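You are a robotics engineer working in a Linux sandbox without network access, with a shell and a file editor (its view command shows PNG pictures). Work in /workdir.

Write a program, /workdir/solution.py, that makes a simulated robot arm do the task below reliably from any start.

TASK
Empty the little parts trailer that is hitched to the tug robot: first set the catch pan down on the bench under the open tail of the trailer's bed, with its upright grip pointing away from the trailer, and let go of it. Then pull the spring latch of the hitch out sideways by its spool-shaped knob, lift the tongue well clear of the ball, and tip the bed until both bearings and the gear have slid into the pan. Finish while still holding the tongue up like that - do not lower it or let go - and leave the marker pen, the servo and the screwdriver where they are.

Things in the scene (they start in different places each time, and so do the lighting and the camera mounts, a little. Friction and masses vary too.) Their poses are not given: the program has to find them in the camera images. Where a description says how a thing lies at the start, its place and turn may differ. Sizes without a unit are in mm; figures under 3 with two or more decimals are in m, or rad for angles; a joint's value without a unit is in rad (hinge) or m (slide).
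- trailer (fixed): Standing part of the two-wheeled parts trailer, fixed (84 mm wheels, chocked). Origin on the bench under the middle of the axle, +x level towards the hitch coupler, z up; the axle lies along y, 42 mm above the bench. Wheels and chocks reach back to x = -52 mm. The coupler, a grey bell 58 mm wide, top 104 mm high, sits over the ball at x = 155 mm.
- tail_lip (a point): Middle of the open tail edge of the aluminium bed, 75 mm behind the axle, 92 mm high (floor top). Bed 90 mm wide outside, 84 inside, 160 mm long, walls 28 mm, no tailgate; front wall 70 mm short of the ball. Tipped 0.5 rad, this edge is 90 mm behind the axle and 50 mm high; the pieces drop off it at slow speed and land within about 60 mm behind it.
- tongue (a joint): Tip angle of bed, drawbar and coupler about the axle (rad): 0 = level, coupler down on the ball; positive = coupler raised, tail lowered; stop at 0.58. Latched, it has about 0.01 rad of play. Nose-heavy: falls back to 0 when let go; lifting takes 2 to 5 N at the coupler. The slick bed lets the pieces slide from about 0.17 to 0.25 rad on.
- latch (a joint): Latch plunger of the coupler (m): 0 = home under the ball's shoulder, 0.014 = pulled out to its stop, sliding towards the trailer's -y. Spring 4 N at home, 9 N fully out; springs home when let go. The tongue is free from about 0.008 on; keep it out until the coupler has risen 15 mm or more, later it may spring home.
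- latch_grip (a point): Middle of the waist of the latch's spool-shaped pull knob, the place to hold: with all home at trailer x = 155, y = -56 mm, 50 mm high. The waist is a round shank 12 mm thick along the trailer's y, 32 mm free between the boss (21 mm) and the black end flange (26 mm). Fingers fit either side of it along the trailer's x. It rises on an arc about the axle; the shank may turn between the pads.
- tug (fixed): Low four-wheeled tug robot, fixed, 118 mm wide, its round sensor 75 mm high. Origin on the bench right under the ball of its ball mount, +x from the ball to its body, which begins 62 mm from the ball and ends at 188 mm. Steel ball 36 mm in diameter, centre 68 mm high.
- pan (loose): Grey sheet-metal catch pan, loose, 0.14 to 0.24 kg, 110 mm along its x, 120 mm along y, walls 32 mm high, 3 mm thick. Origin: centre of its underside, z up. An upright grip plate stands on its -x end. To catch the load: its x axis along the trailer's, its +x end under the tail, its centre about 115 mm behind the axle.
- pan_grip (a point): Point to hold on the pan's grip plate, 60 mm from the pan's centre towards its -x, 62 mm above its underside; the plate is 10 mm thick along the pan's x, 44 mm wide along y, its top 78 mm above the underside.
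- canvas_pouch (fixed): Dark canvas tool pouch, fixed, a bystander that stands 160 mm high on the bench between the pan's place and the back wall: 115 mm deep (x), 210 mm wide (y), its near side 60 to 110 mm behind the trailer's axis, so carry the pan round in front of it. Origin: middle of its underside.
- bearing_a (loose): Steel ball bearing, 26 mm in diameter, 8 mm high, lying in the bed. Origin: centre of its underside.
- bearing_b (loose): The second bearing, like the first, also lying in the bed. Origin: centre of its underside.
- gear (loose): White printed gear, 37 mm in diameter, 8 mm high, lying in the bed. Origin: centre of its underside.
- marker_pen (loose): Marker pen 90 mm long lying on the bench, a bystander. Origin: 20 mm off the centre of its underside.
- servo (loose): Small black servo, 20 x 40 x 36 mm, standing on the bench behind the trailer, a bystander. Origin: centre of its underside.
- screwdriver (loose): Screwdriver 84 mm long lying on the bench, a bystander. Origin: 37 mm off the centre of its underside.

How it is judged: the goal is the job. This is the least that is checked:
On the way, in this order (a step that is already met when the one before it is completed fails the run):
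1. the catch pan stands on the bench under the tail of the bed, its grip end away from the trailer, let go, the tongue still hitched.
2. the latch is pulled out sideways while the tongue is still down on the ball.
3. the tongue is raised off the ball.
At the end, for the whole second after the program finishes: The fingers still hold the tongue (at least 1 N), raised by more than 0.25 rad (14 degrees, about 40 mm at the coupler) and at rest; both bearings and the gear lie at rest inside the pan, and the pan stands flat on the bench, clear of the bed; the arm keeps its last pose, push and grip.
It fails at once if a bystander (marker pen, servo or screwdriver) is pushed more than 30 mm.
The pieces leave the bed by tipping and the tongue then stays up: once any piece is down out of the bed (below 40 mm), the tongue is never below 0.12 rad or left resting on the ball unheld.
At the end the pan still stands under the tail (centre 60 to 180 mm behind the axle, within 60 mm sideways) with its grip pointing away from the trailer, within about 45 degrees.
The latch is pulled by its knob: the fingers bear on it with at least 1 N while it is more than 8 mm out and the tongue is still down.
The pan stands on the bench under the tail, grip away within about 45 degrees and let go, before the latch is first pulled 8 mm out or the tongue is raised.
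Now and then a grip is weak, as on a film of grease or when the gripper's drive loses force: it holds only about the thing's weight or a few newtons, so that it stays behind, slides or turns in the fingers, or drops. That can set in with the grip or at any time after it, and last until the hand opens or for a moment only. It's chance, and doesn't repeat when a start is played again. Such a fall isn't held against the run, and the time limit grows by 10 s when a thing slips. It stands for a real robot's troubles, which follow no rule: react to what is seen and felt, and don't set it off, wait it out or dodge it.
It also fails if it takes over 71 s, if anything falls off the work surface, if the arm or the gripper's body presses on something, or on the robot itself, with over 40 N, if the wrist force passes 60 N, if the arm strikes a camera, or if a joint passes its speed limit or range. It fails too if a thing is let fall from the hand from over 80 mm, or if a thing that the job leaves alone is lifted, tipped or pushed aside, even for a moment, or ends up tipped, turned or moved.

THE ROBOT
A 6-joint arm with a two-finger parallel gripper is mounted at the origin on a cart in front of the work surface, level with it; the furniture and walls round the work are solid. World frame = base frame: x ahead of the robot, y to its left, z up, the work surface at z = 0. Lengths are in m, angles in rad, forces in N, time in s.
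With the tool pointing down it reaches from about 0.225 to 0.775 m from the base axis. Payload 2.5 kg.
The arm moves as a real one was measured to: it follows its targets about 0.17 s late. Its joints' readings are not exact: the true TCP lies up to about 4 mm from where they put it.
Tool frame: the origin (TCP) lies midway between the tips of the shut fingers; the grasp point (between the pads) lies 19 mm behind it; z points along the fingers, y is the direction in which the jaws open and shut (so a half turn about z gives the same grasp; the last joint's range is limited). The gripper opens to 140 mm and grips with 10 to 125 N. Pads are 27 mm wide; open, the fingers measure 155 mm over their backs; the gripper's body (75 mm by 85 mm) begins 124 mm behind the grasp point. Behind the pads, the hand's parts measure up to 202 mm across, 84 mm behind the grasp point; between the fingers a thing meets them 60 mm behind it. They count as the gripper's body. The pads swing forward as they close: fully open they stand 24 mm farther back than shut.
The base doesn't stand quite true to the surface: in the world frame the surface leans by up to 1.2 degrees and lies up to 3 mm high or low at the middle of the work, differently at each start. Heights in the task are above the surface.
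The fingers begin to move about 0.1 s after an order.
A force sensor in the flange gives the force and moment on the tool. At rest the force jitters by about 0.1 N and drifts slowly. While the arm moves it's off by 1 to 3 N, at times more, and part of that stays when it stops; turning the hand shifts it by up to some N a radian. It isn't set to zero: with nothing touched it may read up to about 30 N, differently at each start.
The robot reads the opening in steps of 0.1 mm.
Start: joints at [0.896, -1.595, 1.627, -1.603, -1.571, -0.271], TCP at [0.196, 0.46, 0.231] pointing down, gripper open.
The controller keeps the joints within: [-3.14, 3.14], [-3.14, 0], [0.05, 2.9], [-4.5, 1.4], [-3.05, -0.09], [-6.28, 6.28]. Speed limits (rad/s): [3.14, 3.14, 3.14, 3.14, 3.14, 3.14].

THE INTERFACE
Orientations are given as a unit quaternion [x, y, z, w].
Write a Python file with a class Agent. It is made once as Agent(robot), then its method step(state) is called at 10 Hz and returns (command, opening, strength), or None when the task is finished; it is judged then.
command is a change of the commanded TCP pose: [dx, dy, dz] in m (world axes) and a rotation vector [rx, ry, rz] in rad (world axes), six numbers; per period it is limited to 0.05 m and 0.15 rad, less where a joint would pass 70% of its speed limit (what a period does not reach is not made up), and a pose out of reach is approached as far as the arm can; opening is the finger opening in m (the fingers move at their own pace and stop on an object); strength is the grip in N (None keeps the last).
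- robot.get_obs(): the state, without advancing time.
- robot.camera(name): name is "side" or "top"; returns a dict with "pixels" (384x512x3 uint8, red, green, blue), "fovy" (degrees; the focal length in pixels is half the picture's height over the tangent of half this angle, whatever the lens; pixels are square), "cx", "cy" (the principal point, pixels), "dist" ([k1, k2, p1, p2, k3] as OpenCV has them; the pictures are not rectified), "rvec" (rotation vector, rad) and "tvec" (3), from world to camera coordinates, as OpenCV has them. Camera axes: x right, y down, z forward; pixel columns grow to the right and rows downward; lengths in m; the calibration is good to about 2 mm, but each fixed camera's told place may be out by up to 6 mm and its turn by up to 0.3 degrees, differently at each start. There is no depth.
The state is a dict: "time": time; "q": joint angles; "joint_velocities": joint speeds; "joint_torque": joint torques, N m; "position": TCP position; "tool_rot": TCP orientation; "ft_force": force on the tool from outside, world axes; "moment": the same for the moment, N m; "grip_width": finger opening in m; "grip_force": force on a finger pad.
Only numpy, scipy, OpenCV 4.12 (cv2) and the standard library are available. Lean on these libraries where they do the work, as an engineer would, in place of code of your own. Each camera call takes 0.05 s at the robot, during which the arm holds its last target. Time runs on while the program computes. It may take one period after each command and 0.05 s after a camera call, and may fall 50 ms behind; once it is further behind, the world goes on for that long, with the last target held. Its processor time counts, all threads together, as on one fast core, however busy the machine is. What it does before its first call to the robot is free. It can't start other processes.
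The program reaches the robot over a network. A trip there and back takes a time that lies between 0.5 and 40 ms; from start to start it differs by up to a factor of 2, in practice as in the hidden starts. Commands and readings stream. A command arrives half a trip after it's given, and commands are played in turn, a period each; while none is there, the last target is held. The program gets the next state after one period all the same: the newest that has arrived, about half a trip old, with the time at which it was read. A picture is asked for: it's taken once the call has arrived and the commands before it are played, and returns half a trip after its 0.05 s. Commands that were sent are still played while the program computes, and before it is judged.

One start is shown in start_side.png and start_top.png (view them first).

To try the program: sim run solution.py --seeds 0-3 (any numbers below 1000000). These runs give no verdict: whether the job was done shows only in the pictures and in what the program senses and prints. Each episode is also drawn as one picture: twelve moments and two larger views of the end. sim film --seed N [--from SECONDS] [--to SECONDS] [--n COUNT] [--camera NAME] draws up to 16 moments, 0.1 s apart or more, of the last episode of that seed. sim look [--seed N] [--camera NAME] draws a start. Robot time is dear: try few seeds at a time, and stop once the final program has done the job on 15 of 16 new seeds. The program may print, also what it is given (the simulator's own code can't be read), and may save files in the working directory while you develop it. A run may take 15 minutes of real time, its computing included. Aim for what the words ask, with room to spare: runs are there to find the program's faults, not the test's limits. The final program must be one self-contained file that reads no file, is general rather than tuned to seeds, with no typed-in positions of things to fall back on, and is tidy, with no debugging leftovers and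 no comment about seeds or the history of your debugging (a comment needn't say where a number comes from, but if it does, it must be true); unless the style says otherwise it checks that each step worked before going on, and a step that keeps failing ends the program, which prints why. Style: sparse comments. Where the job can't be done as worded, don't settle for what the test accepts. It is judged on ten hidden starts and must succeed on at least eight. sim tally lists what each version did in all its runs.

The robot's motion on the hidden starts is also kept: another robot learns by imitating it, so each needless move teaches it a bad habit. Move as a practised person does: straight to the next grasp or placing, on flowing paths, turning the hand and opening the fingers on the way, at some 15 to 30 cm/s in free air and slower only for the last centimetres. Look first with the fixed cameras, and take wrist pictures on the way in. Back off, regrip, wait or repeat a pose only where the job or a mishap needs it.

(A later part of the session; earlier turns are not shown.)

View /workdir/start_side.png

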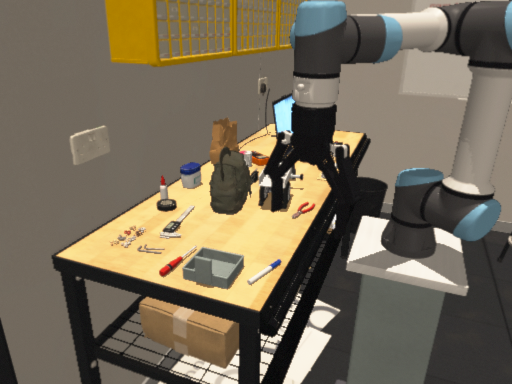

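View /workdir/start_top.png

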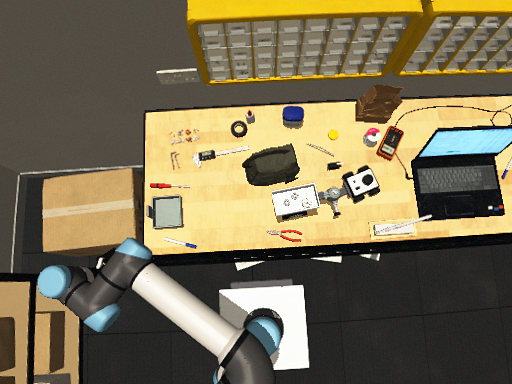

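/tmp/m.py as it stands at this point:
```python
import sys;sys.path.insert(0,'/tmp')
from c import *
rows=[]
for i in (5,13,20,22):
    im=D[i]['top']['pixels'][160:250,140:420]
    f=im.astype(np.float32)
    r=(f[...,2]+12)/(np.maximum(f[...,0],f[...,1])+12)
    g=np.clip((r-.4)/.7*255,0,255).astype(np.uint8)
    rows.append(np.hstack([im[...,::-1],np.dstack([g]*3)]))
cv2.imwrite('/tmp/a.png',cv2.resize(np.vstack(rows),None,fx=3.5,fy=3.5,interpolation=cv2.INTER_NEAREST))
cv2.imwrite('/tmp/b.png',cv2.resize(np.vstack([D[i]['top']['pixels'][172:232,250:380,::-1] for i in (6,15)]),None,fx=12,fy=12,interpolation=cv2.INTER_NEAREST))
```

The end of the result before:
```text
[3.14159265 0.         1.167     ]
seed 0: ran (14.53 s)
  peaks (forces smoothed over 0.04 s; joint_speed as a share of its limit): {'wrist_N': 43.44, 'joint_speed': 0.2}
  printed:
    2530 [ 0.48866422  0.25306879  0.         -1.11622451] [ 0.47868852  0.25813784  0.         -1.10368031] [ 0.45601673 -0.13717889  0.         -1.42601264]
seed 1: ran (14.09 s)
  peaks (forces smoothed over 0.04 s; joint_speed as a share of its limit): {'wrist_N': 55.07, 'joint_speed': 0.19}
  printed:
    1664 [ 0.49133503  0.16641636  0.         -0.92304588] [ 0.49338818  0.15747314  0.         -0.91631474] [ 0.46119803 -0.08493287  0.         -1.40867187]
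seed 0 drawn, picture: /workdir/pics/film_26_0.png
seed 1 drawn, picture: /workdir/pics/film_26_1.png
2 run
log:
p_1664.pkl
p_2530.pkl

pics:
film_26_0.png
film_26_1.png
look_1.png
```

View /workdir/pics/film_26_0.png

```bash
cd /workdir; cat > /tmp/l.py <<'E'
import pickle,sys,numpy as np
np.set_printoptions(suppress=True,linewidth=200)
L,P=pickle.load(open(sys.argv[1],'rb'))[:2]
a,b=(float(sys.argv[2]),float(sys.argv[3])) if len(sys.argv)>2 else (0,99)
f=lambda v,n,w=6:' '.join('%*.*f'%(w,n,x) for x in v)
for s in L:
  if a<=s['time']<=b: print('%5.2f %-8s'%(s['time'],s['tag']),f(s['position']*1e3,1),'|',f((s['cmd']-s['position'])*1e3,1,5),'|',f(s['ft_force']-L[0]['ft_force'],1,5),'|',f(s['moment']-L[0]['moment'],2,5),'| %.1f %.1f'%(s['grip_width']*1e3,s['grip_force']))
E
python3 /tmp/l.py log/p_2530.pkl; python3 /tmp/l.py log/p_1664.pkl 3.5 10.5
cat > /tmp/m.py <<'E'
import pickle,cv2,numpy as np
L,P=pickle.load(open('/workdir/log/p_2530.pkl','rb'))
ks=['over','open','held','carried','released','overknob']
for c,sl,z,o in(('side',np.s_[110:290,170:350],3.5,'a'),('top',np.s_[130:290,150:380],2.8,'b')):
  ims=[cv2.resize(P[k][c]['pixels'][sl][...,::-1],None,fx=z,fy=z,interpolation=cv2.INTER_CUBIC) for k in ks]
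  cv2.imwrite(f'/tmp/{o}.png',np.vstack([np.hstack(ims[:3]),np.hstack(ims[3:])]))
E
python3 /tmp/m.py
```

View /tmp/a.png

View /tmp/b.png

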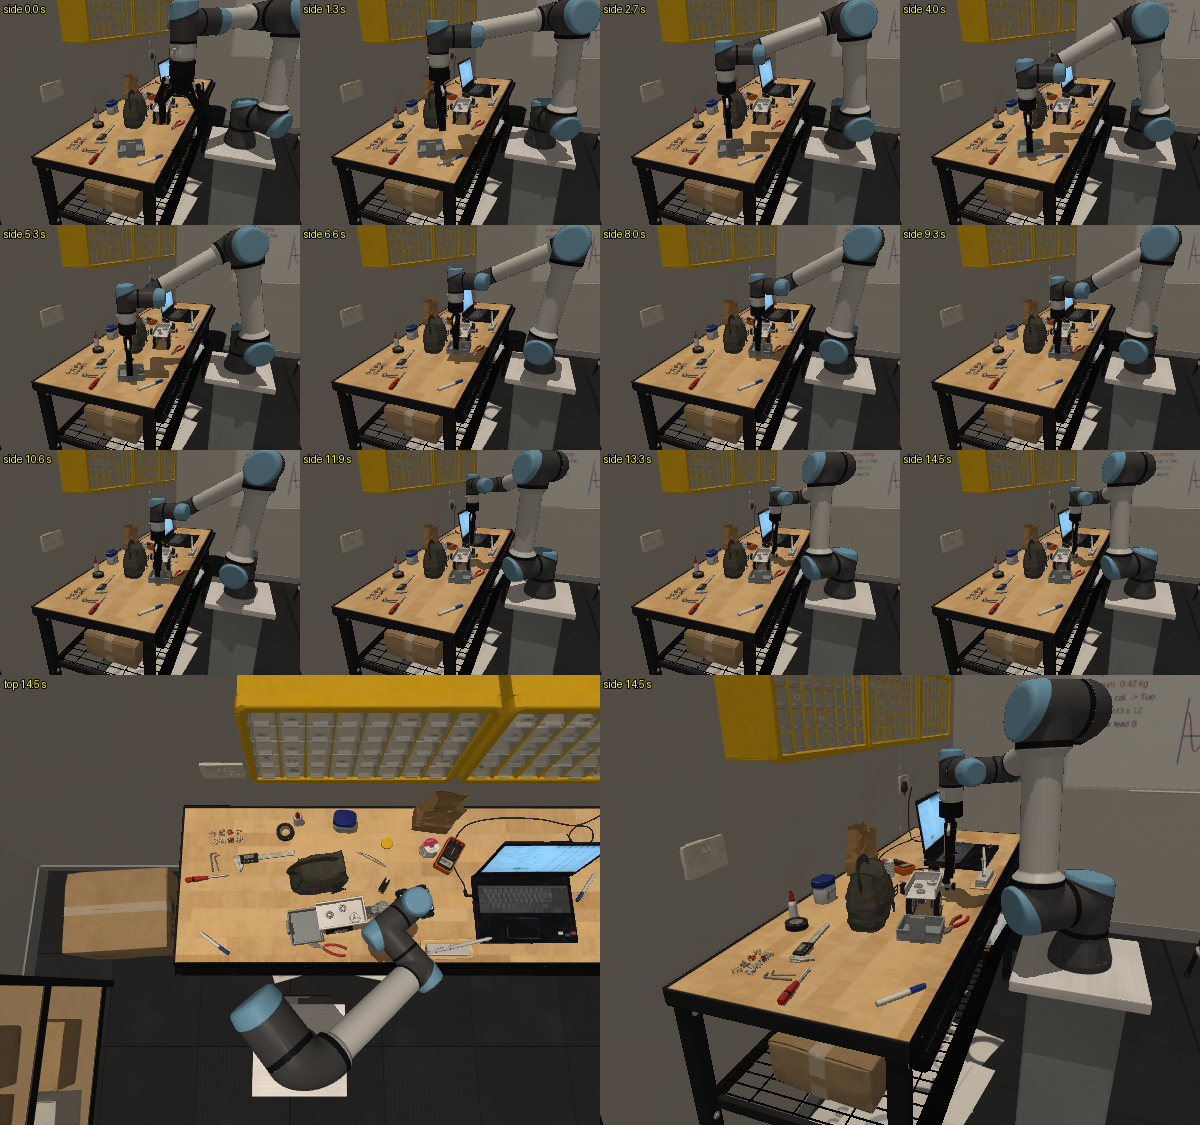

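```text
 0.00 go        196.5  459.8  231.2 |   2.6  -1.5  -0.5 |   0.0   0.0   0.0 |  0.00  0.00  0.00 | 140.0 0.0
 0.22 go        196.6  459.7  231.2 |  10.1  -5.9  -1.8 |  -0.4   0.3  -0.1 |  0.01  0.03  0.01 | 140.0 0.0
 0.32 go        198.0  458.9  230.9 |  21.4 -12.6  -4.0 |  -1.2  -0.1   0.2 |  0.04  0.10  0.01 | 121.9 0.0
 0.42 go        202.8  456.2  230.1 |  34.5 -20.3  -6.6 |  -1.7   0.4  -0.4 |  0.06  0.10 -0.00 | 96.8 0.0
 0.52 go        212.0  450.8  228.3 |  47.9 -28.2  -9.6 |  -0.9   0.8  -0.9 |  0.06  0.13  0.01 | 71.8 0.0
 0.62 go        226.3  442.7  225.7 |  57.3 -33.9 -12.3 |  -1.3   0.8  -0.2 |  0.04  0.14 -0.01 | 47.2 0.0
 0.72 go        245.3  431.8  221.9 |  61.9 -36.9 -14.3 |  -0.8   0.2  -0.5 |  0.03  0.05  0.01 | 45.0 0.0
 0.82 go        267.2  419.2  217.1 |  63.4 -38.0 -16.1 |  -1.0   0.0   0.7 |  0.00  0.02 -0.01 | 45.0 0.0
 0.92 go        290.3  405.7  211.7 |  63.6 -38.2 -17.9 |   0.9  -0.7  -1.2 | -0.03 -0.02 -0.01 | 45.0 0.0
 1.02 go        313.7  392.1  205.6 |  61.8 -37.2 -19.7 |   2.1  -0.4  -0.3 | -0.04 -0.01 -0.00 | 45.0 0.0
 1.12 go        337.0  378.5  198.9 |  57.8 -34.8 -21.0 |   0.9   0.2  -0.3 | -0.06 -0.04 -0.01 | 45.0 0.0
 1.22 go        359.4  365.3  191.5 |  52.2 -31.5 -22.1 |   3.5  -0.7  -1.0 | -0.08 -0.10  0.00 | 45.0 0.0
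 1.32 go        380.0  353.1  183.7 |  45.9 -27.7 -23.0 |   1.3  -0.9  -1.0 | -0.08 -0.07 -0.00 | 45.0 0.0
 1.42 go        398.5  342.1  175.6 |  39.1 -23.5 -23.8 |   2.2  -1.1  -0.8 | -0.08 -0.08 -0.01 | 45.0 0.0
 1.52 go        414.5  332.6  167.1 |  31.9 -19.2 -24.4 |   3.1  -0.9   0.2 | -0.11 -0.11  0.00 | 45.0 0.0
 1.62 go        428.0  324.5  158.3 |  24.3 -14.6 -24.5 |   3.1  -1.6   0.5 | -0.11 -0.11 -0.01 | 45.0 0.0
 1.72 go        438.9  318.1  149.4 |  16.8 -10.1 -23.3 |   3.7  -0.8  -0.3 | -0.11 -0.10 -0.01 | 45.0 0.0
 1.82 go        446.9  313.2  140.4 |  10.1  -6.1 -20.4 |   3.5  -2.0  -0.5 | -0.13 -0.12 -0.01 | 45.0 0.0
 1.92 go        452.2  310.0  132.1 |   5.1  -3.1 -15.8 |   4.0  -1.9   0.0 | -0.10 -0.10  0.00 | 45.0 0.0
 2.02 go        455.2  308.2  125.0 |   2.2  -1.3 -10.0 |   2.7  -1.5  -0.2 | -0.10 -0.07  0.01 | 45.0 0.0
 2.12 go        456.5  307.4  119.8 |   0.8  -0.4  -4.8 |   2.4  -1.7  -0.3 | -0.11 -0.05  0.01 | 45.0 0.0
 2.22 go        457.0  307.1  116.8 |   0.3  -0.1  -1.8 |   2.3  -1.6  -0.5 | -0.09 -0.04 -0.01 | 45.0 0.0
 2.32 go        457.2  307.0  115.5 |   0.1  -0.0  -0.5 |   2.5  -1.2   0.0 | -0.06 -0.04  0.00 | 45.0 0.0
 2.42 go        457.3  307.0  115.2 |   0.0  -0.0  -0.2 |   2.4  -1.7  -0.7 | -0.08 -0.04 -0.00 | 45.0 0.0
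 2.52 go        457.3  307.0  115.0 |   0.0  -0.0  -3.0 |   2.6  -1.5  -0.2 | -0.09 -0.03  0.00 | 45.0 0.0
 2.75 go        457.4  307.0  114.9 |  -0.0  -0.0 -11.7 |   2.3  -1.5   0.0 | -0.09 -0.05  0.00 | 45.0 0.0
 2.85 go        457.4  307.0  113.3 |  -0.1  -0.0 -24.2 |   2.6  -2.3   0.7 | -0.10 -0.04 -0.01 | 45.0 0.0
 2.95 go        457.6  307.1  107.9 |  -0.2  -0.1 -32.3 |   3.5  -1.5   1.5 | -0.07 -0.07 -0.01 | 45.0 0.0
 3.05 go        457.6  307.1   97.7 |  -0.3  -0.1 -33.1 |   3.8  -2.3   0.6 | -0.10 -0.08 -0.01 | 45.0 0.0
 3.15 go        457.5  307.1   85.2 |  -0.2  -0.1 -29.2 |   3.2  -2.1  -0.7 | -0.11 -0.06  0.00 | 45.0 0.0
 3.25 go        457.5  307.0   73.3 |  -0.1  -0.0 -23.4 |   3.3  -2.1   0.6 | -0.09 -0.04 -0.00 | 45.0 0.0
 3.35 go        457.4  307.0   63.2 |  -0.0  -0.0 -16.9 |   2.7  -2.6   0.3 | -0.09 -0.05 -0.01 | 45.0 0.0
 3.45 go        457.3  307.0   55.3 |   0.0   0.0 -10.3 |   2.4  -1.7   0.4 | -0.08 -0.03  0.01 | 45.0 0.0
 3.55 go        457.3  306.9   49.9 |   0.1   0.0  -4.9 |   2.9  -1.8  -0.5 | -0.07 -0.04  0.00 | 45.0 0.0
 3.65 go        457.3  306.9   46.8 |   0.1   0.0  -1.8 |   2.7  -1.8  -0.7 | -0.09 -0.04 -0.01 | 45.0 0.0
 3.75 go        457.3  307.0   45.6 |   0.0   0.0  -0.6 |   3.0  -1.6  -0.9 | -0.10 -0.05 -0.01 | 45.0 0.0
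 3.85 go        457.3  307.0   45.2 |   0.0   0.0  -0.2 |   2.8  -1.9  -0.1 | -0.10 -0.05 -0.00 | 45.0 0.0
 3.95 close     457.3  307.0   45.0 |   0.0   0.0  -0.0 |   2.9  -1.8  -0.2 | -0.08 -0.04  0.01 | 45.0 0.0
 4.18 close     457.3  307.0   45.0 |  -0.0   0.0  -0.0 |   2.7  -1.9  -0.4 | -0.09 -0.04 -0.01 | 45.0 0.0
 4.28 close     457.3  307.0   45.0 |  -0.0   0.0  -0.0 |   2.9  -1.8  -0.5 | -0.09 -0.05  0.01 | 26.8 0.0
 4.38 close     457.4  307.0   45.1 |  -0.1  -0.0  -0.1 |   3.0  -2.0  -0.2 | -0.03 -0.06 -0.01 | 9.4 23.8
 4.48 close     457.4  307.0   45.0 |  -0.0  -0.0  -0.0 |   2.6  -1.8   0.2 | -0.04 -0.04 -0.01 | 9.4 23.8
 4.58 close     457.4  307.0   45.0 |  -0.0  -0.0  -0.0 |   2.9  -1.8   0.1 | -0.04 -0.04 -0.00 | 9.4 23.8
 4.68 close     457.4  307.0   45.1 |  -0.0  -0.0  -0.1 |   2.3  -2.1   0.6 | -0.05 -0.04  0.01 | 9.4 23.8
 4.78 close     457.4  307.0   45.0 |  -0.0  -0.0  -0.0 |   2.6  -1.9  -0.1 | -0.03 -0.04  0.01 | 9.4 23.8
 4.88 close     457.4  307.0   45.1 |  -0.0  -0.0  -0.1 |   2.5  -1.8   0.1 | -0.05 -0.04  0.01 | 9.4 23.8
 4.98 close     457.4  307.0   45.0 |  -0.0  -0.0  -0.0 |   2.7  -1.7  -0.1 | -0.03 -0.02  0.00 | 9.4 23.8
 5.08 carry     457.4  307.0   45.0 |  -0.1  -0.2   2.9 |   2.7  -2.0   0.3 | -0.05 -0.04 -0.01 | 9.4 23.8
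 5.31 carry     457.3  307.0   45.1 |  -0.6  -2.2  11.2 |   2.8  -2.0  -2.8 | -0.01 -0.02  0.01 | 9.4 23.5
 5.41 carry     457.1  306.8   46.5 |  -2.8 -10.6  21.0 |   2.7  -1.2  -2.9 |  0.03 -0.04  0.01 | 9.4 23.5
 5.51 carry     456.7  305.4   51.6 |  -7.3 -26.5  25.2 |   3.0  -1.6  -2.9 |  0.08 -0.07 -0.00 | 9.4 23.5
 5.61 carry     455.3  300.3   60.2 | -12.9 -45.6  22.2 |   3.4   0.2  -1.9 |  0.20 -0.08  0.00 | 9.4 23.5
 5.71 carry     452.2  288.5   69.6 | -17.3 -60.2  15.1 |   4.6  -1.5  -1.0 |  0.18 -0.11 -0.01 | 9.4 23.5
 5.81 carry     447.1  269.6   77.3 | -19.7 -67.7   7.7 |   4.0  -0.4  -1.4 |  0.13 -0.07  0.00 | 9.4 23.5
 5.91 carry     440.7  245.9   82.1 | -20.1 -70.6   2.9 |   3.9  -2.0  -1.0 |  0.04 -0.05  0.00 | 9.4 23.5
 6.01 carry     433.5  220.3   84.3 | -18.6 -69.7   0.7 |   3.6  -0.9  -1.3 | -0.01 -0.04  0.00 | 9.4 23.5
 6.11 carry     426.5  194.2   85.0 | -15.6 -66.1   0.0 |   3.5  -2.1  -1.2 | -0.04 -0.01 -0.01 | 9.4 23.6
 6.21 carry     420.2  168.8   85.2 | -11.6 -61.1  -0.2 |   2.8  -3.5  -1.6 | -0.09 -0.03 -0.02 | 9.4 23.6
 6.31 carry     415.1  145.0   85.2 |  -6.8 -55.4  -0.2 |   2.2  -3.4  -1.9 | -0.08  0.02  0.00 | 9.4 23.6
 6.41 carry     411.5  123.2   85.1 |  -1.4 -49.2  -0.4 |   3.2  -3.1  -2.0 | -0.12 -0.00 -0.00 | 9.4 23.6
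 6.51 carry     409.7  103.7   85.0 |   2.3 -42.6  -2.7 |   1.7  -3.6  -2.1 | -0.11  0.01 -0.01 | 9.4 23.6
 6.61 carry     409.9   86.4   84.8 |   3.5 -34.8  -7.6 |   3.3  -3.1  -2.1 | -0.13 -0.02  0.01 | 9.4 23.6
 6.71 carry     411.2   71.7   83.4 |   3.0 -25.1 -12.8 |   4.5  -3.0  -1.2 | -0.13 -0.06 -0.00 | 9.4 23.6
 6.81 carry     412.5   60.0   80.0 |   1.9 -15.2 -15.1 |   3.8  -4.1  -1.7 | -0.15 -0.04  0.02 | 9.4 23.6
 6.91 carry     413.5   52.0   74.7 |   1.0  -7.5 -13.5 |   3.1  -2.9  -0.7 | -0.15 -0.05 -0.00 | 9.4 23.6
 7.01 carry     414.0   47.5   69.0 |   0.5  -3.1  -9.0 |   3.6  -3.9  -1.8 | -0.13 -0.06  0.01 | 9.4 23.6
 7.11 carry     414.2   45.6   64.4 |   0.3  -1.1  -4.4 |   3.2  -2.5  -1.6 | -0.09 -0.02 -0.01 | 9.4 23.6
 7.21 carry     414.2   44.8   61.6 |   0.2  -0.4  -1.6 |   3.7  -2.7  -1.7 | -0.05 -0.05 -0.01 | 9.4 23.6
 7.31 carry     414.3   44.6   60.4 |   0.2  -0.2  -0.4 |   4.5  -3.1  -2.0 | -0.06 -0.06 -0.00 | 9.4 23.6
 7.41 lower     414.3   44.5   60.0 |   0.1  -0.1  -1.5 |   3.8  -3.3  -1.5 | -0.05 -0.07 -0.01 | 9.4 23.6
 7.63 lower     414.3   44.5   59.8 |   0.1  -0.0  -2.8 |   4.3  -3.2  -1.4 | -0.06 -0.07 -0.01 | 9.4 23.6
 7.73 lower     414.4   44.5   59.1 |   0.1  -0.0  -3.6 |   4.4  -2.6  -1.6 | -0.05 -0.07 -0.01 | 9.4 23.6
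 7.83 lower     414.3   44.5   57.9 |   0.1  -0.0  -3.9 |   4.1  -2.9  -1.2 | -0.06 -0.06 -0.01 | 9.4 23.6
 7.93 lower     414.3   44.5   56.5 |   0.1  -0.0  -4.0 |   4.6  -2.6  -1.7 | -0.05 -0.06 -0.00 | 9.4 23.6
 8.03 lower     414.3   44.5   55.0 |   0.1  -0.1  -4.0 |   3.9  -3.4  -1.4 | -0.06 -0.06 -0.00 | 9.4 23.6
 8.13 lower     414.3   44.5   53.5 |   0.1  -0.1  -4.0 |   4.3  -3.1  -1.8 | -0.04 -0.06 -0.01 | 9.4 23.6
 8.23 lower     414.3   44.5   52.0 |   0.1  -0.1  -4.0 |   3.9  -3.2  -0.8 | -0.07 -0.05  0.00 | 9.4 23.6
 8.33 lower     414.3   44.5   50.5 |   0.1  -0.0  -4.0 |   3.8  -4.2  -0.7 | -0.06 -0.03  0.01 | 9.4 23.6
 8.43 lower     414.3   44.5   49.0 |   0.1  -0.1  -4.0 |   3.2  -3.7  -1.0 | -0.07 -0.04  0.00 | 9.4 23.6
 8.53 lower     414.3   44.5   47.5 |   0.1  -0.0  -4.0 |   3.9  -2.8  -1.3 | -0.05 -0.07 -0.01 | 9.4 23.6
 8.63 lower     414.3   44.5   46.0 |   0.1  -0.0  -4.0 |   3.8  -3.7  -2.0 | -0.07 -0.03  0.01 | 9.4 23.6
 8.73 lower     414.3   44.5   44.5 |   0.1  -0.1  -4.0 |   4.4  -3.1  -1.1 | -0.07 -0.08  0.01 | 9.4 23.6
 8.83 lower     414.3   44.5   43.0 |   0.1  -0.0  -4.0 |   3.6  -3.1  -1.5 | -0.06 -0.05 -0.01 | 9.4 23.6
 8.93 lower     414.4   44.5   41.5 |   0.1  -0.0  -2.5 |   1.9  -2.0  10.4 |  0.29  0.61  0.01 | 9.4 25.1
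 9.03 lower     415.4   44.3   41.2 |  -0.9   0.1  -2.2 |  -4.3  -1.4  34.6 |  0.58  2.79 -0.15 | 9.4 27.7
 9.13 lower     415.9   44.3   41.1 |  -1.5   0.2  -2.1 |  -6.9  -0.2  41.6 |  0.87  3.47 -0.18 | 9.4 28.6
 9.23 lower     416.1   44.3   41.1 |  -1.7   0.2  -2.1 |  -5.8  -0.3  41.9 |  0.83  3.14 -0.20 | 9.4 28.8
 9.33 release   416.2   44.2   41.1 |  -1.7   0.2  -2.1 |  -5.7   0.0  42.0 |  0.85  3.07 -0.18 | 9.4 28.7
 9.57 release   416.2   44.2   41.1 |  -1.7   0.2  -2.1 |  -5.9  -0.1  42.9 |  0.88  3.19 -0.19 | 9.4 28.8
 9.67 release   414.6   44.4   39.4 |  -0.2   0.0  -0.4 |   3.0  -4.3   0.1 | -0.14 -0.01 -0.00 | 27.5 0.0
 9.77 release   414.5   44.4   39.0 |  -0.0   0.0  -0.0 |   3.3  -4.0   0.3 | -0.17 -0.05  0.00 | 39.9 0.0
 9.87 release   414.4   44.4   39.0 |  -0.0   0.0  -0.0 |   3.7  -4.2  -0.2 | -0.18 -0.05 -0.01 | 40.0 0.0
 9.97 release   414.4   44.4   39.0 |  -0.0  -0.0  -0.0 |   3.5  -4.3  -0.1 | -0.15 -0.06 -0.00 | 40.0 0.0
10.07 toknob    414.4   44.4   39.0 |  -0.0  -0.0   2.9 |   3.8  -4.5   0.5 | -0.18 -0.04 -0.01 | 40.0 0.0
10.30 toknob    414.4   44.5   39.1 |   0.1  -0.4  11.3 |   3.8  -4.3   0.3 | -0.16 -0.06 -0.01 | 40.0 0.0
10.40 toknob    414.3   44.4   40.7 |   0.1  -1.8  23.9 |   3.6  -3.2  -0.6 | -0.14 -0.06  0.00 | 40.0 0.0
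10.50 toknob    414.3   44.2   45.9 |   0.2  -6.0  38.0 |   3.8  -3.0  -0.8 | -0.11 -0.05 -0.01 | 40.0 0.0
10.60 toknob    414.4   43.3   56.1 |   0.1 -15.1  51.1 |   4.5  -3.2  -0.9 | -0.11 -0.04 -0.02 | 40.0 0.0
10.70 toknob    414.6   40.4   71.5 |  -0.0 -28.9  57.2 |   4.8  -2.7  -0.1 | -0.05 -0.06 -0.00 | 40.0 0.0
10.80 toknob    415.0   33.5   91.4 |  -0.3 -43.7  53.8 |   3.0  -3.3  -0.7 | -0.02 -0.05 -0.01 | 40.0 0.0
10.90 toknob    415.4   21.2  112.5 |  -0.6 -56.1  44.0 |   4.9  -2.6  -0.6 | -0.03 -0.07 -0.00 | 40.0 0.0
11.00 toknob    415.7    3.5  131.5 |  -0.8 -64.7  32.4 |   4.1  -2.3  -0.9 | -0.05 -0.04  0.02 | 40.0 0.0
11.10 toknob    415.8  -18.3  146.3 |  -0.8 -69.8  21.8 |   3.7  -4.0  -0.4 | -0.10 -0.05  0.00 | 40.0 0.0
11.20 toknob    415.9  -42.7  156.9 |  -0.7 -72.6  13.0 |   2.7  -1.5  -0.7 | -0.08 -0.04 -0.01 | 40.0 0.0
11.30 toknob    416.0  -68.6  163.7 |  -0.7 -74.0   6.2 |   3.1  -3.3   0.8 | -0.11 -0.05 -0.01 | 40.0 0.0
11.40 toknob    416.1  -95.3  167.5 |  -0.7 -74.5   1.0 |   3.9  -3.5  -0.4 | -0.13 -0.06  0.00 | 40.0 0.0
11.50 toknob    416.2 -122.4  169.1 |  -0.7 -74.2  -3.6 |   3.6  -2.9  -1.8 | -0.14 -0.05  0.00 | 40.0 0.0
11.60 toknob    416.3 -149.5  169.0 |  -0.6 -71.5  -8.1 |   2.8  -3.0   0.5 | -0.13 -0.05  0.01 | 40.0 0.0
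11.70 toknob    416.4 -176.5  167.3 |  -0.6 -66.2 -12.8 |   3.6  -3.7   0.2 | -0.15 -0.07 -0.01 | 40.0 0.0
11.80 toknob    416.4 -202.1  163.9 |  -0.6 -58.9 -17.7 |   4.1  -2.9   0.4 | -0.18 -0.07 -0.01 | 40.0 0.0
11.90 toknob    416.4 -225.6  158.7 |  -0.5 -50.1 -22.6 |   4.9  -3.8  -0.1 | -0.20 -0.09 -0.01 | 40.0 0.0
12.00 toknob    416.3 -246.1  151.7 |  -0.4 -40.1 -26.8 |   4.1  -4.2  -0.5 | -0.21 -0.06  0.00 | 40.0 0.0
12.10 toknob    416.3 -263.4  142.9 |  -0.3 -29.5 -29.2 |   3.7  -3.7  -0.3 | -0.21 -0.05 -0.01 | 40.0 0.0
12.20 toknob    416.2 -276.9  132.8 |  -0.2 -19.7 -29.0 |   4.0  -3.7   1.1 | -0.21 -0.06 -0.01 | 40.0 0.0
12.30 toknob    416.1 -286.5  121.9 |  -0.1 -11.7 -26.3 |   3.3  -3.0  -0.5 | -0.20 -0.06  0.00 | 40.0 0.0
12.40 toknob    416.1 -292.6  111.5 |  -0.1  -6.1 -21.7 |   2.8  -3.1  -0.8 | -0.20 -0.05  0.01 | 40.0 0.0
12.50 toknob    416.0 -296.1  102.2 |  -0.0  -2.8 -15.8 |   4.6  -2.7   0.1 | -0.16 -0.08 -0.00 | 40.0 0.0
12.60 toknob    416.0 -297.8   94.9 |   0.0  -1.1  -9.9 |   4.5  -2.6   0.3 | -0.16 -0.06 -0.01 | 40.0 0.0
12.70 toknob    416.0 -298.5   89.8 |   0.0  -0.4  -4.8 |   3.9  -3.3  -0.2 | -0.15 -0.07  0.00 | 40.0 0.0
12.80 toknob    416.0 -298.8   86.8 |   0.0  -0.2  -1.8 |   4.2  -2.4  -0.0 | -0.11 -0.09 -0.02 | 40.0 0.0
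12.90 toknob    416.0 -298.8   85.6 |   0.0  -0.1  -0.6 |   4.1  -2.9   0.3 | -0.15 -0.07 -0.00 | 40.0 0.0
13.00 toknob    416.0 -298.9   85.2 |   0.0  -0.0  -0.2 |   4.3  -3.5   0.2 | -0.14 -0.08  0.00 | 40.0 0.0
 3.54 go        456.2  214.3   62.4 |  -0.0  -0.0 -16.2 |  -1.9  -0.2  -1.4 |  0.01  0.02 -0.02 | 45.0 0.0
 3.64 go        456.1  214.3   54.8 |   0.0   0.0  -9.8 |  -0.8  -0.6  -1.0 |  0.00  0.00 -0.03 | 45.0 0.0
 3.74 go        456.1  214.2   49.6 |   0.1   0.0  -4.6 |  -1.1   0.2  -0.3 |  0.01  0.00 -0.02 | 45.0 0.0
 3.84 go        456.1  214.2   46.7 |   0.1   0.0  -1.7 |  -1.9   0.2  -0.3 |  0.00  0.01 -0.02 | 45.0 0.0
 3.94 go        456.1  214.2   45.5 |   0.0   0.0  -0.5 |  -1.6  -0.0   0.2 |  0.01  0.00 -0.03 | 45.0 0.0
 4.04 go        456.1  214.3   45.1 |   0.0   0.0  -0.1 |  -2.0   0.3   0.5 |  0.01  0.01 -0.02 | 45.0 0.0
 4.14 close     456.1  214.3   45.0 |   0.0   0.0  -0.0 |  -1.8   0.4   0.3 |  0.01  0.01 -0.02 | 45.0 0.0
 4.37 close     456.2  214.3   45.0 |   0.0   0.0  -0.0 |  -1.9  -0.1   0.4 |  0.01 -0.01 -0.02 | 45.0 0.0
 4.47 close     456.2  214.3   45.0 |  -0.0  -0.0  -0.0 |  -1.9   0.3   0.0 | -0.01 -0.00 -0.02 | 24.8 0.0
 4.57 close     456.4  214.3   45.2 |  -0.2  -0.0  -0.2 |  -1.6   0.1   1.7 |  0.01 -0.02 -0.01 | 9.2 21.7
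 4.67 close     456.3  214.3   45.2 |  -0.2  -0.0  -0.2 |  -1.6  -0.1   2.1 |  0.03 -0.06 -0.01 | 9.2 21.8
 4.77 close     456.3  214.3   45.2 |  -0.2  -0.0  -0.2 |  -1.5   0.6   1.8 |  0.03 -0.07 -0.02 | 9.2 21.8
 4.87 close     456.3  214.3   45.2 |  -0.2  -0.0  -0.2 |  -1.2  -0.1   1.9 |  0.03 -0.06 -0.01 | 9.2 21.8
 4.97 close     456.3  214.3   45.2 |  -0.2  -0.0  -0.2 |  -1.7   0.0   1.7 |  0.03 -0.06 -0.02 | 9.2 21.8
 5.07 close     456.3  214.3   45.2 |  -0.2  -0.0  -0.2 |  -1.5  -0.3   2.1 |  0.04 -0.07 -0.02 | 9.2 21.8
 5.17 close     456.3  214.3   45.2 |  -0.2  -0.0  -0.2 |  -1.6   0.1   1.7 |  0.03 -0.06 -0.02 | 9.2 21.8
 5.27 carry     456.3  214.3   45.2 |  -0.2  -0.0   2.5 |  -1.7   0.3   2.1 |  0.03 -0.06 -0.02 | 9.2 21.8
 5.49 carry     456.2  214.3   45.2 |  -0.5  -0.4  10.2 |  -1.3  -0.0  -1.9 |  0.06  0.02 -0.01 | 9.2 21.3
 5.59 carry     455.8  214.2   46.6 |  -2.5  -2.7  21.5 |  -1.8   0.3  -2.8 |  0.09  0.06 -0.01 | 9.2 21.3
 5.69 carry     455.5  213.8   51.7 | -10.7 -10.6  29.8 |  -1.7  -0.4  -3.4 |  0.13  0.04 -0.03 | 9.2 21.3
 5.79 carry     453.8  212.2   61.2 | -24.6 -24.3  23.8 |  -1.1   0.5  -3.3 |  0.20 -0.06 -0.02 | 9.2 21.3
 5.89 carry     448.4  206.6   72.7 | -29.5 -36.6  12.3 |  -1.2   1.3  -2.4 |  0.26 -0.10 -0.01 | 9.2 21.3
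 5.99 carry     437.8  195.4   80.6 | -22.5 -43.6   4.4 |  -3.5  -0.1  -1.1 |  0.21  0.06 -0.03 | 9.2 21.3
 6.09 carry     426.8  180.1   83.8 | -10.8 -44.6   1.2 |  -2.8   1.1  -1.9 |  0.16  0.21 -0.03 | 9.2 21.3
 6.19 carry     419.9  163.1   84.7 |  -1.5 -41.6  -0.4 |  -3.5   1.2  -2.1 |  0.09  0.19 -0.03 | 9.2 21.3
 6.29 carry     417.4  146.5   84.9 |   2.8 -36.5  -3.6 |  -3.1   0.1  -2.0 |  0.07  0.15 -0.04 | 9.2 21.3
 6.39 carry     417.9  131.4   84.4 |   3.6 -29.5  -8.4 |  -4.0   0.7  -1.2 |  0.03  0.06 -0.03 | 9.2 21.3
 6.49 carry     419.3  118.5   82.4 |   2.9 -20.8 -12.8 |  -2.6  -1.0  -2.1 |  0.03  0.03 -0.04 | 9.2 21.3
 6.59 carry     420.7  108.5   78.6 |   1.8 -12.2 -14.2 |  -3.1  -0.5  -1.7 |  0.02  0.01 -0.03 | 9.2 21.3
 6.69 carry     421.6  101.9   73.2 |   0.9  -5.9 -12.1 |  -3.8  -0.7  -0.7 |  0.03  0.02 -0.03 | 9.2 21.3
 6.79 carry     422.0   98.4   67.8 |   0.5  -2.4  -7.8 |  -3.0  -0.2  -2.3 |  0.06  0.03 -0.03 | 9.2 21.3
 6.89 carry     422.2   96.9   63.7 |   0.3  -0.8  -3.7 |  -3.3  -0.4  -2.1 |  0.09  0.03 -0.03 | 9.2 21.3
 6.99 carry     422.2   96.3   61.3 |   0.3  -0.3  -1.3 |  -2.6   0.2  -1.7 |  0.12  0.01 -0.02 | 9.2 21.3
 7.09 carry     422.3   96.1   60.3 |   0.2  -0.1  -0.3 |  -2.7  -0.3  -1.6 |  0.10  0.02 -0.04 | 9.2 21.3
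 7.19 lower     422.3   96.1   60.0 |   0.2  -0.1  -1.5 |  -3.6  -0.3  -1.3 |  0.12  0.02 -0.04 | 9.2 21.3
 7.42 lower     422.4   96.1   59.8 |   0.1  -0.0  -2.8 |  -3.5  -0.5  -1.5 |  0.11  0.02 -0.03 | 9.2 21.3
 7.52 lower     422.4   96.1   59.0 |   0.1  -0.0  -3.5 |  -3.8  -0.2  -1.0 |  0.11  0.01 -0.04 | 9.2 21.3
 7.62 lower     422.4   96.1   57.7 |   0.1  -0.0  -3.7 |  -3.8   0.2  -1.9 |  0.11  0.03 -0.04 | 9.2 21.3
 7.72 lower     422.3   96.1   56.3 |   0.1  -0.0  -3.8 |  -2.9  -0.1  -0.9 |  0.12  0.03 -0.04 | 9.2 21.3
 7.82 lower     422.3   96.1   54.8 |   0.2  -0.0  -3.8 |  -3.2  -0.3  -0.5 |  0.12  0.02 -0.05 | 9.2 21.3
 7.92 lower     422.3   96.1   53.3 |   0.2  -0.0  -3.8 |  -3.6  -0.6  -1.4 |  0.09  0.04 -0.03 | 9.2 21.3
 8.02 lower     422.3   96.1   51.8 |   0.2  -0.0  -3.8 |  -2.8  -0.4  -0.7 |  0.11  0.01 -0.05 | 9.2 21.3
 8.12 lower     422.3   96.1   50.3 |   0.1  -0.0  -3.8 |  -3.3  -0.3  -0.7 |  0.12  0.02 -0.03 | 9.2 21.3
 8.22 lower     422.3   96.1   48.8 |   0.2  -0.0  -3.8 |  -3.0   0.4  -1.9 |  0.11  0.02 -0.02 | 9.2 21.3
 8.32 lower     422.3   96.1   47.3 |   0.2  -0.0  -3.8 |  -3.7  -0.5  -1.4 |  0.10  0.04 -0.04 | 9.2 21.3
 8.42 lower     422.3   96.1   45.8 |   0.2  -0.0  -3.8 |  -3.4  -0.2  -0.6 |  0.14 -0.02 -0.04 | 9.2 21.4
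 8.52 lower     423.2   96.0   45.3 |  -0.7   0.0  -3.3 | -11.0   1.1  30.8 |  0.30  2.53 -0.14 | 9.2 24.9
 8.62 lower     424.2   96.0   45.0 |  -1.7   0.1  -3.0 | -11.9   1.2  42.8 |  0.20  2.77 -0.21 | 9.2 26.1
 8.72 lower     424.7   95.9   44.9 |  -2.2   0.1  -2.9 | -13.8   1.8  50.5 |  0.37  3.30 -0.27 | 9.2 27.1
 8.82 lower     424.8   95.9   44.8 |  -2.4   0.1  -2.8 | -15.3   1.6  53.1 |  0.41  3.71 -0.27 | 9.2 27.3
 8.92 release   424.9   95.9   44.8 |  -2.4   0.1  -2.8 | -15.9   2.1  53.9 |  0.42  3.89 -0.27 | 9.2 27.4
 9.14 release   424.9   95.9   44.8 |  -2.4   0.1  -2.8 | -15.1   2.0  53.3 |  0.40  3.74 -0.27 | 9.2 27.4
 9.24 release   422.7   96.0   42.4 |  -0.2  -0.0  -0.4 |  -3.3   0.5  -0.1 |  0.02  0.04 -0.05 | 29.6 0.0
 9.34 release   422.5   96.0   42.1 |  -0.0  -0.0  -0.1 |  -3.6   0.3   0.2 |  0.03  0.00 -0.03 | 39.9 0.0
 9.44 release   422.5   96.0   42.0 |  -0.0   0.0  -0.0 |  -3.6   0.4   0.2 |  0.02  0.02 -0.03 | 40.0 0.0
 9.54 release   422.5   96.0   42.0 |  -0.0   0.0  -0.0 |  -3.1   0.5   0.0 |  0.04  0.01 -0.02 | 40.0 0.0
 9.64 toknob    422.5   96.0   42.0 |  -0.0  -0.0   2.9 |  -3.1   0.3   0.2 |  0.03  0.01 -0.04 | 40.0 0.0
 9.87 toknob    422.4   96.0   42.1 |   0.1  -0.4  11.2 |  -3.3   0.1  -0.2 |  0.02  0.02 -0.04 | 40.0 0.0
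 9.97 toknob    422.4   96.0   43.9 |   0.2  -1.9  23.4 |  -3.6  -0.2  -1.6 |  0.02  0.02 -0.05 | 40.0 0.0
10.07 toknob    422.3   95.7   49.5 |   0.3  -6.1  37.1 |  -2.6   0.1  -1.3 |  0.05  0.03 -0.04 | 40.0 0.0
10.17 toknob    422.5   94.7   60.1 |   0.4 -15.5  49.5 |  -3.1   0.6  -0.0 |  0.08  0.02 -0.04 | 40.0 0.0
10.27 toknob    422.8   91.4   75.8 |   0.5 -29.4  54.8 |  -2.4  -0.2  -0.3 |  0.11  0.04 -0.04 | 40.0 0.0
10.37 toknob    423.3   83.9   95.6 |   0.4 -43.9  50.8 |  -2.8   0.5   0.0 |  0.15  0.03 -0.04 | 40.0 0.0
10.47 toknob    423.9   70.8  116.4 |   0.3 -55.6  41.0 |  -2.9   0.9   0.0 |  0.13  0.03 -0.03 | 40.0 0.0
```

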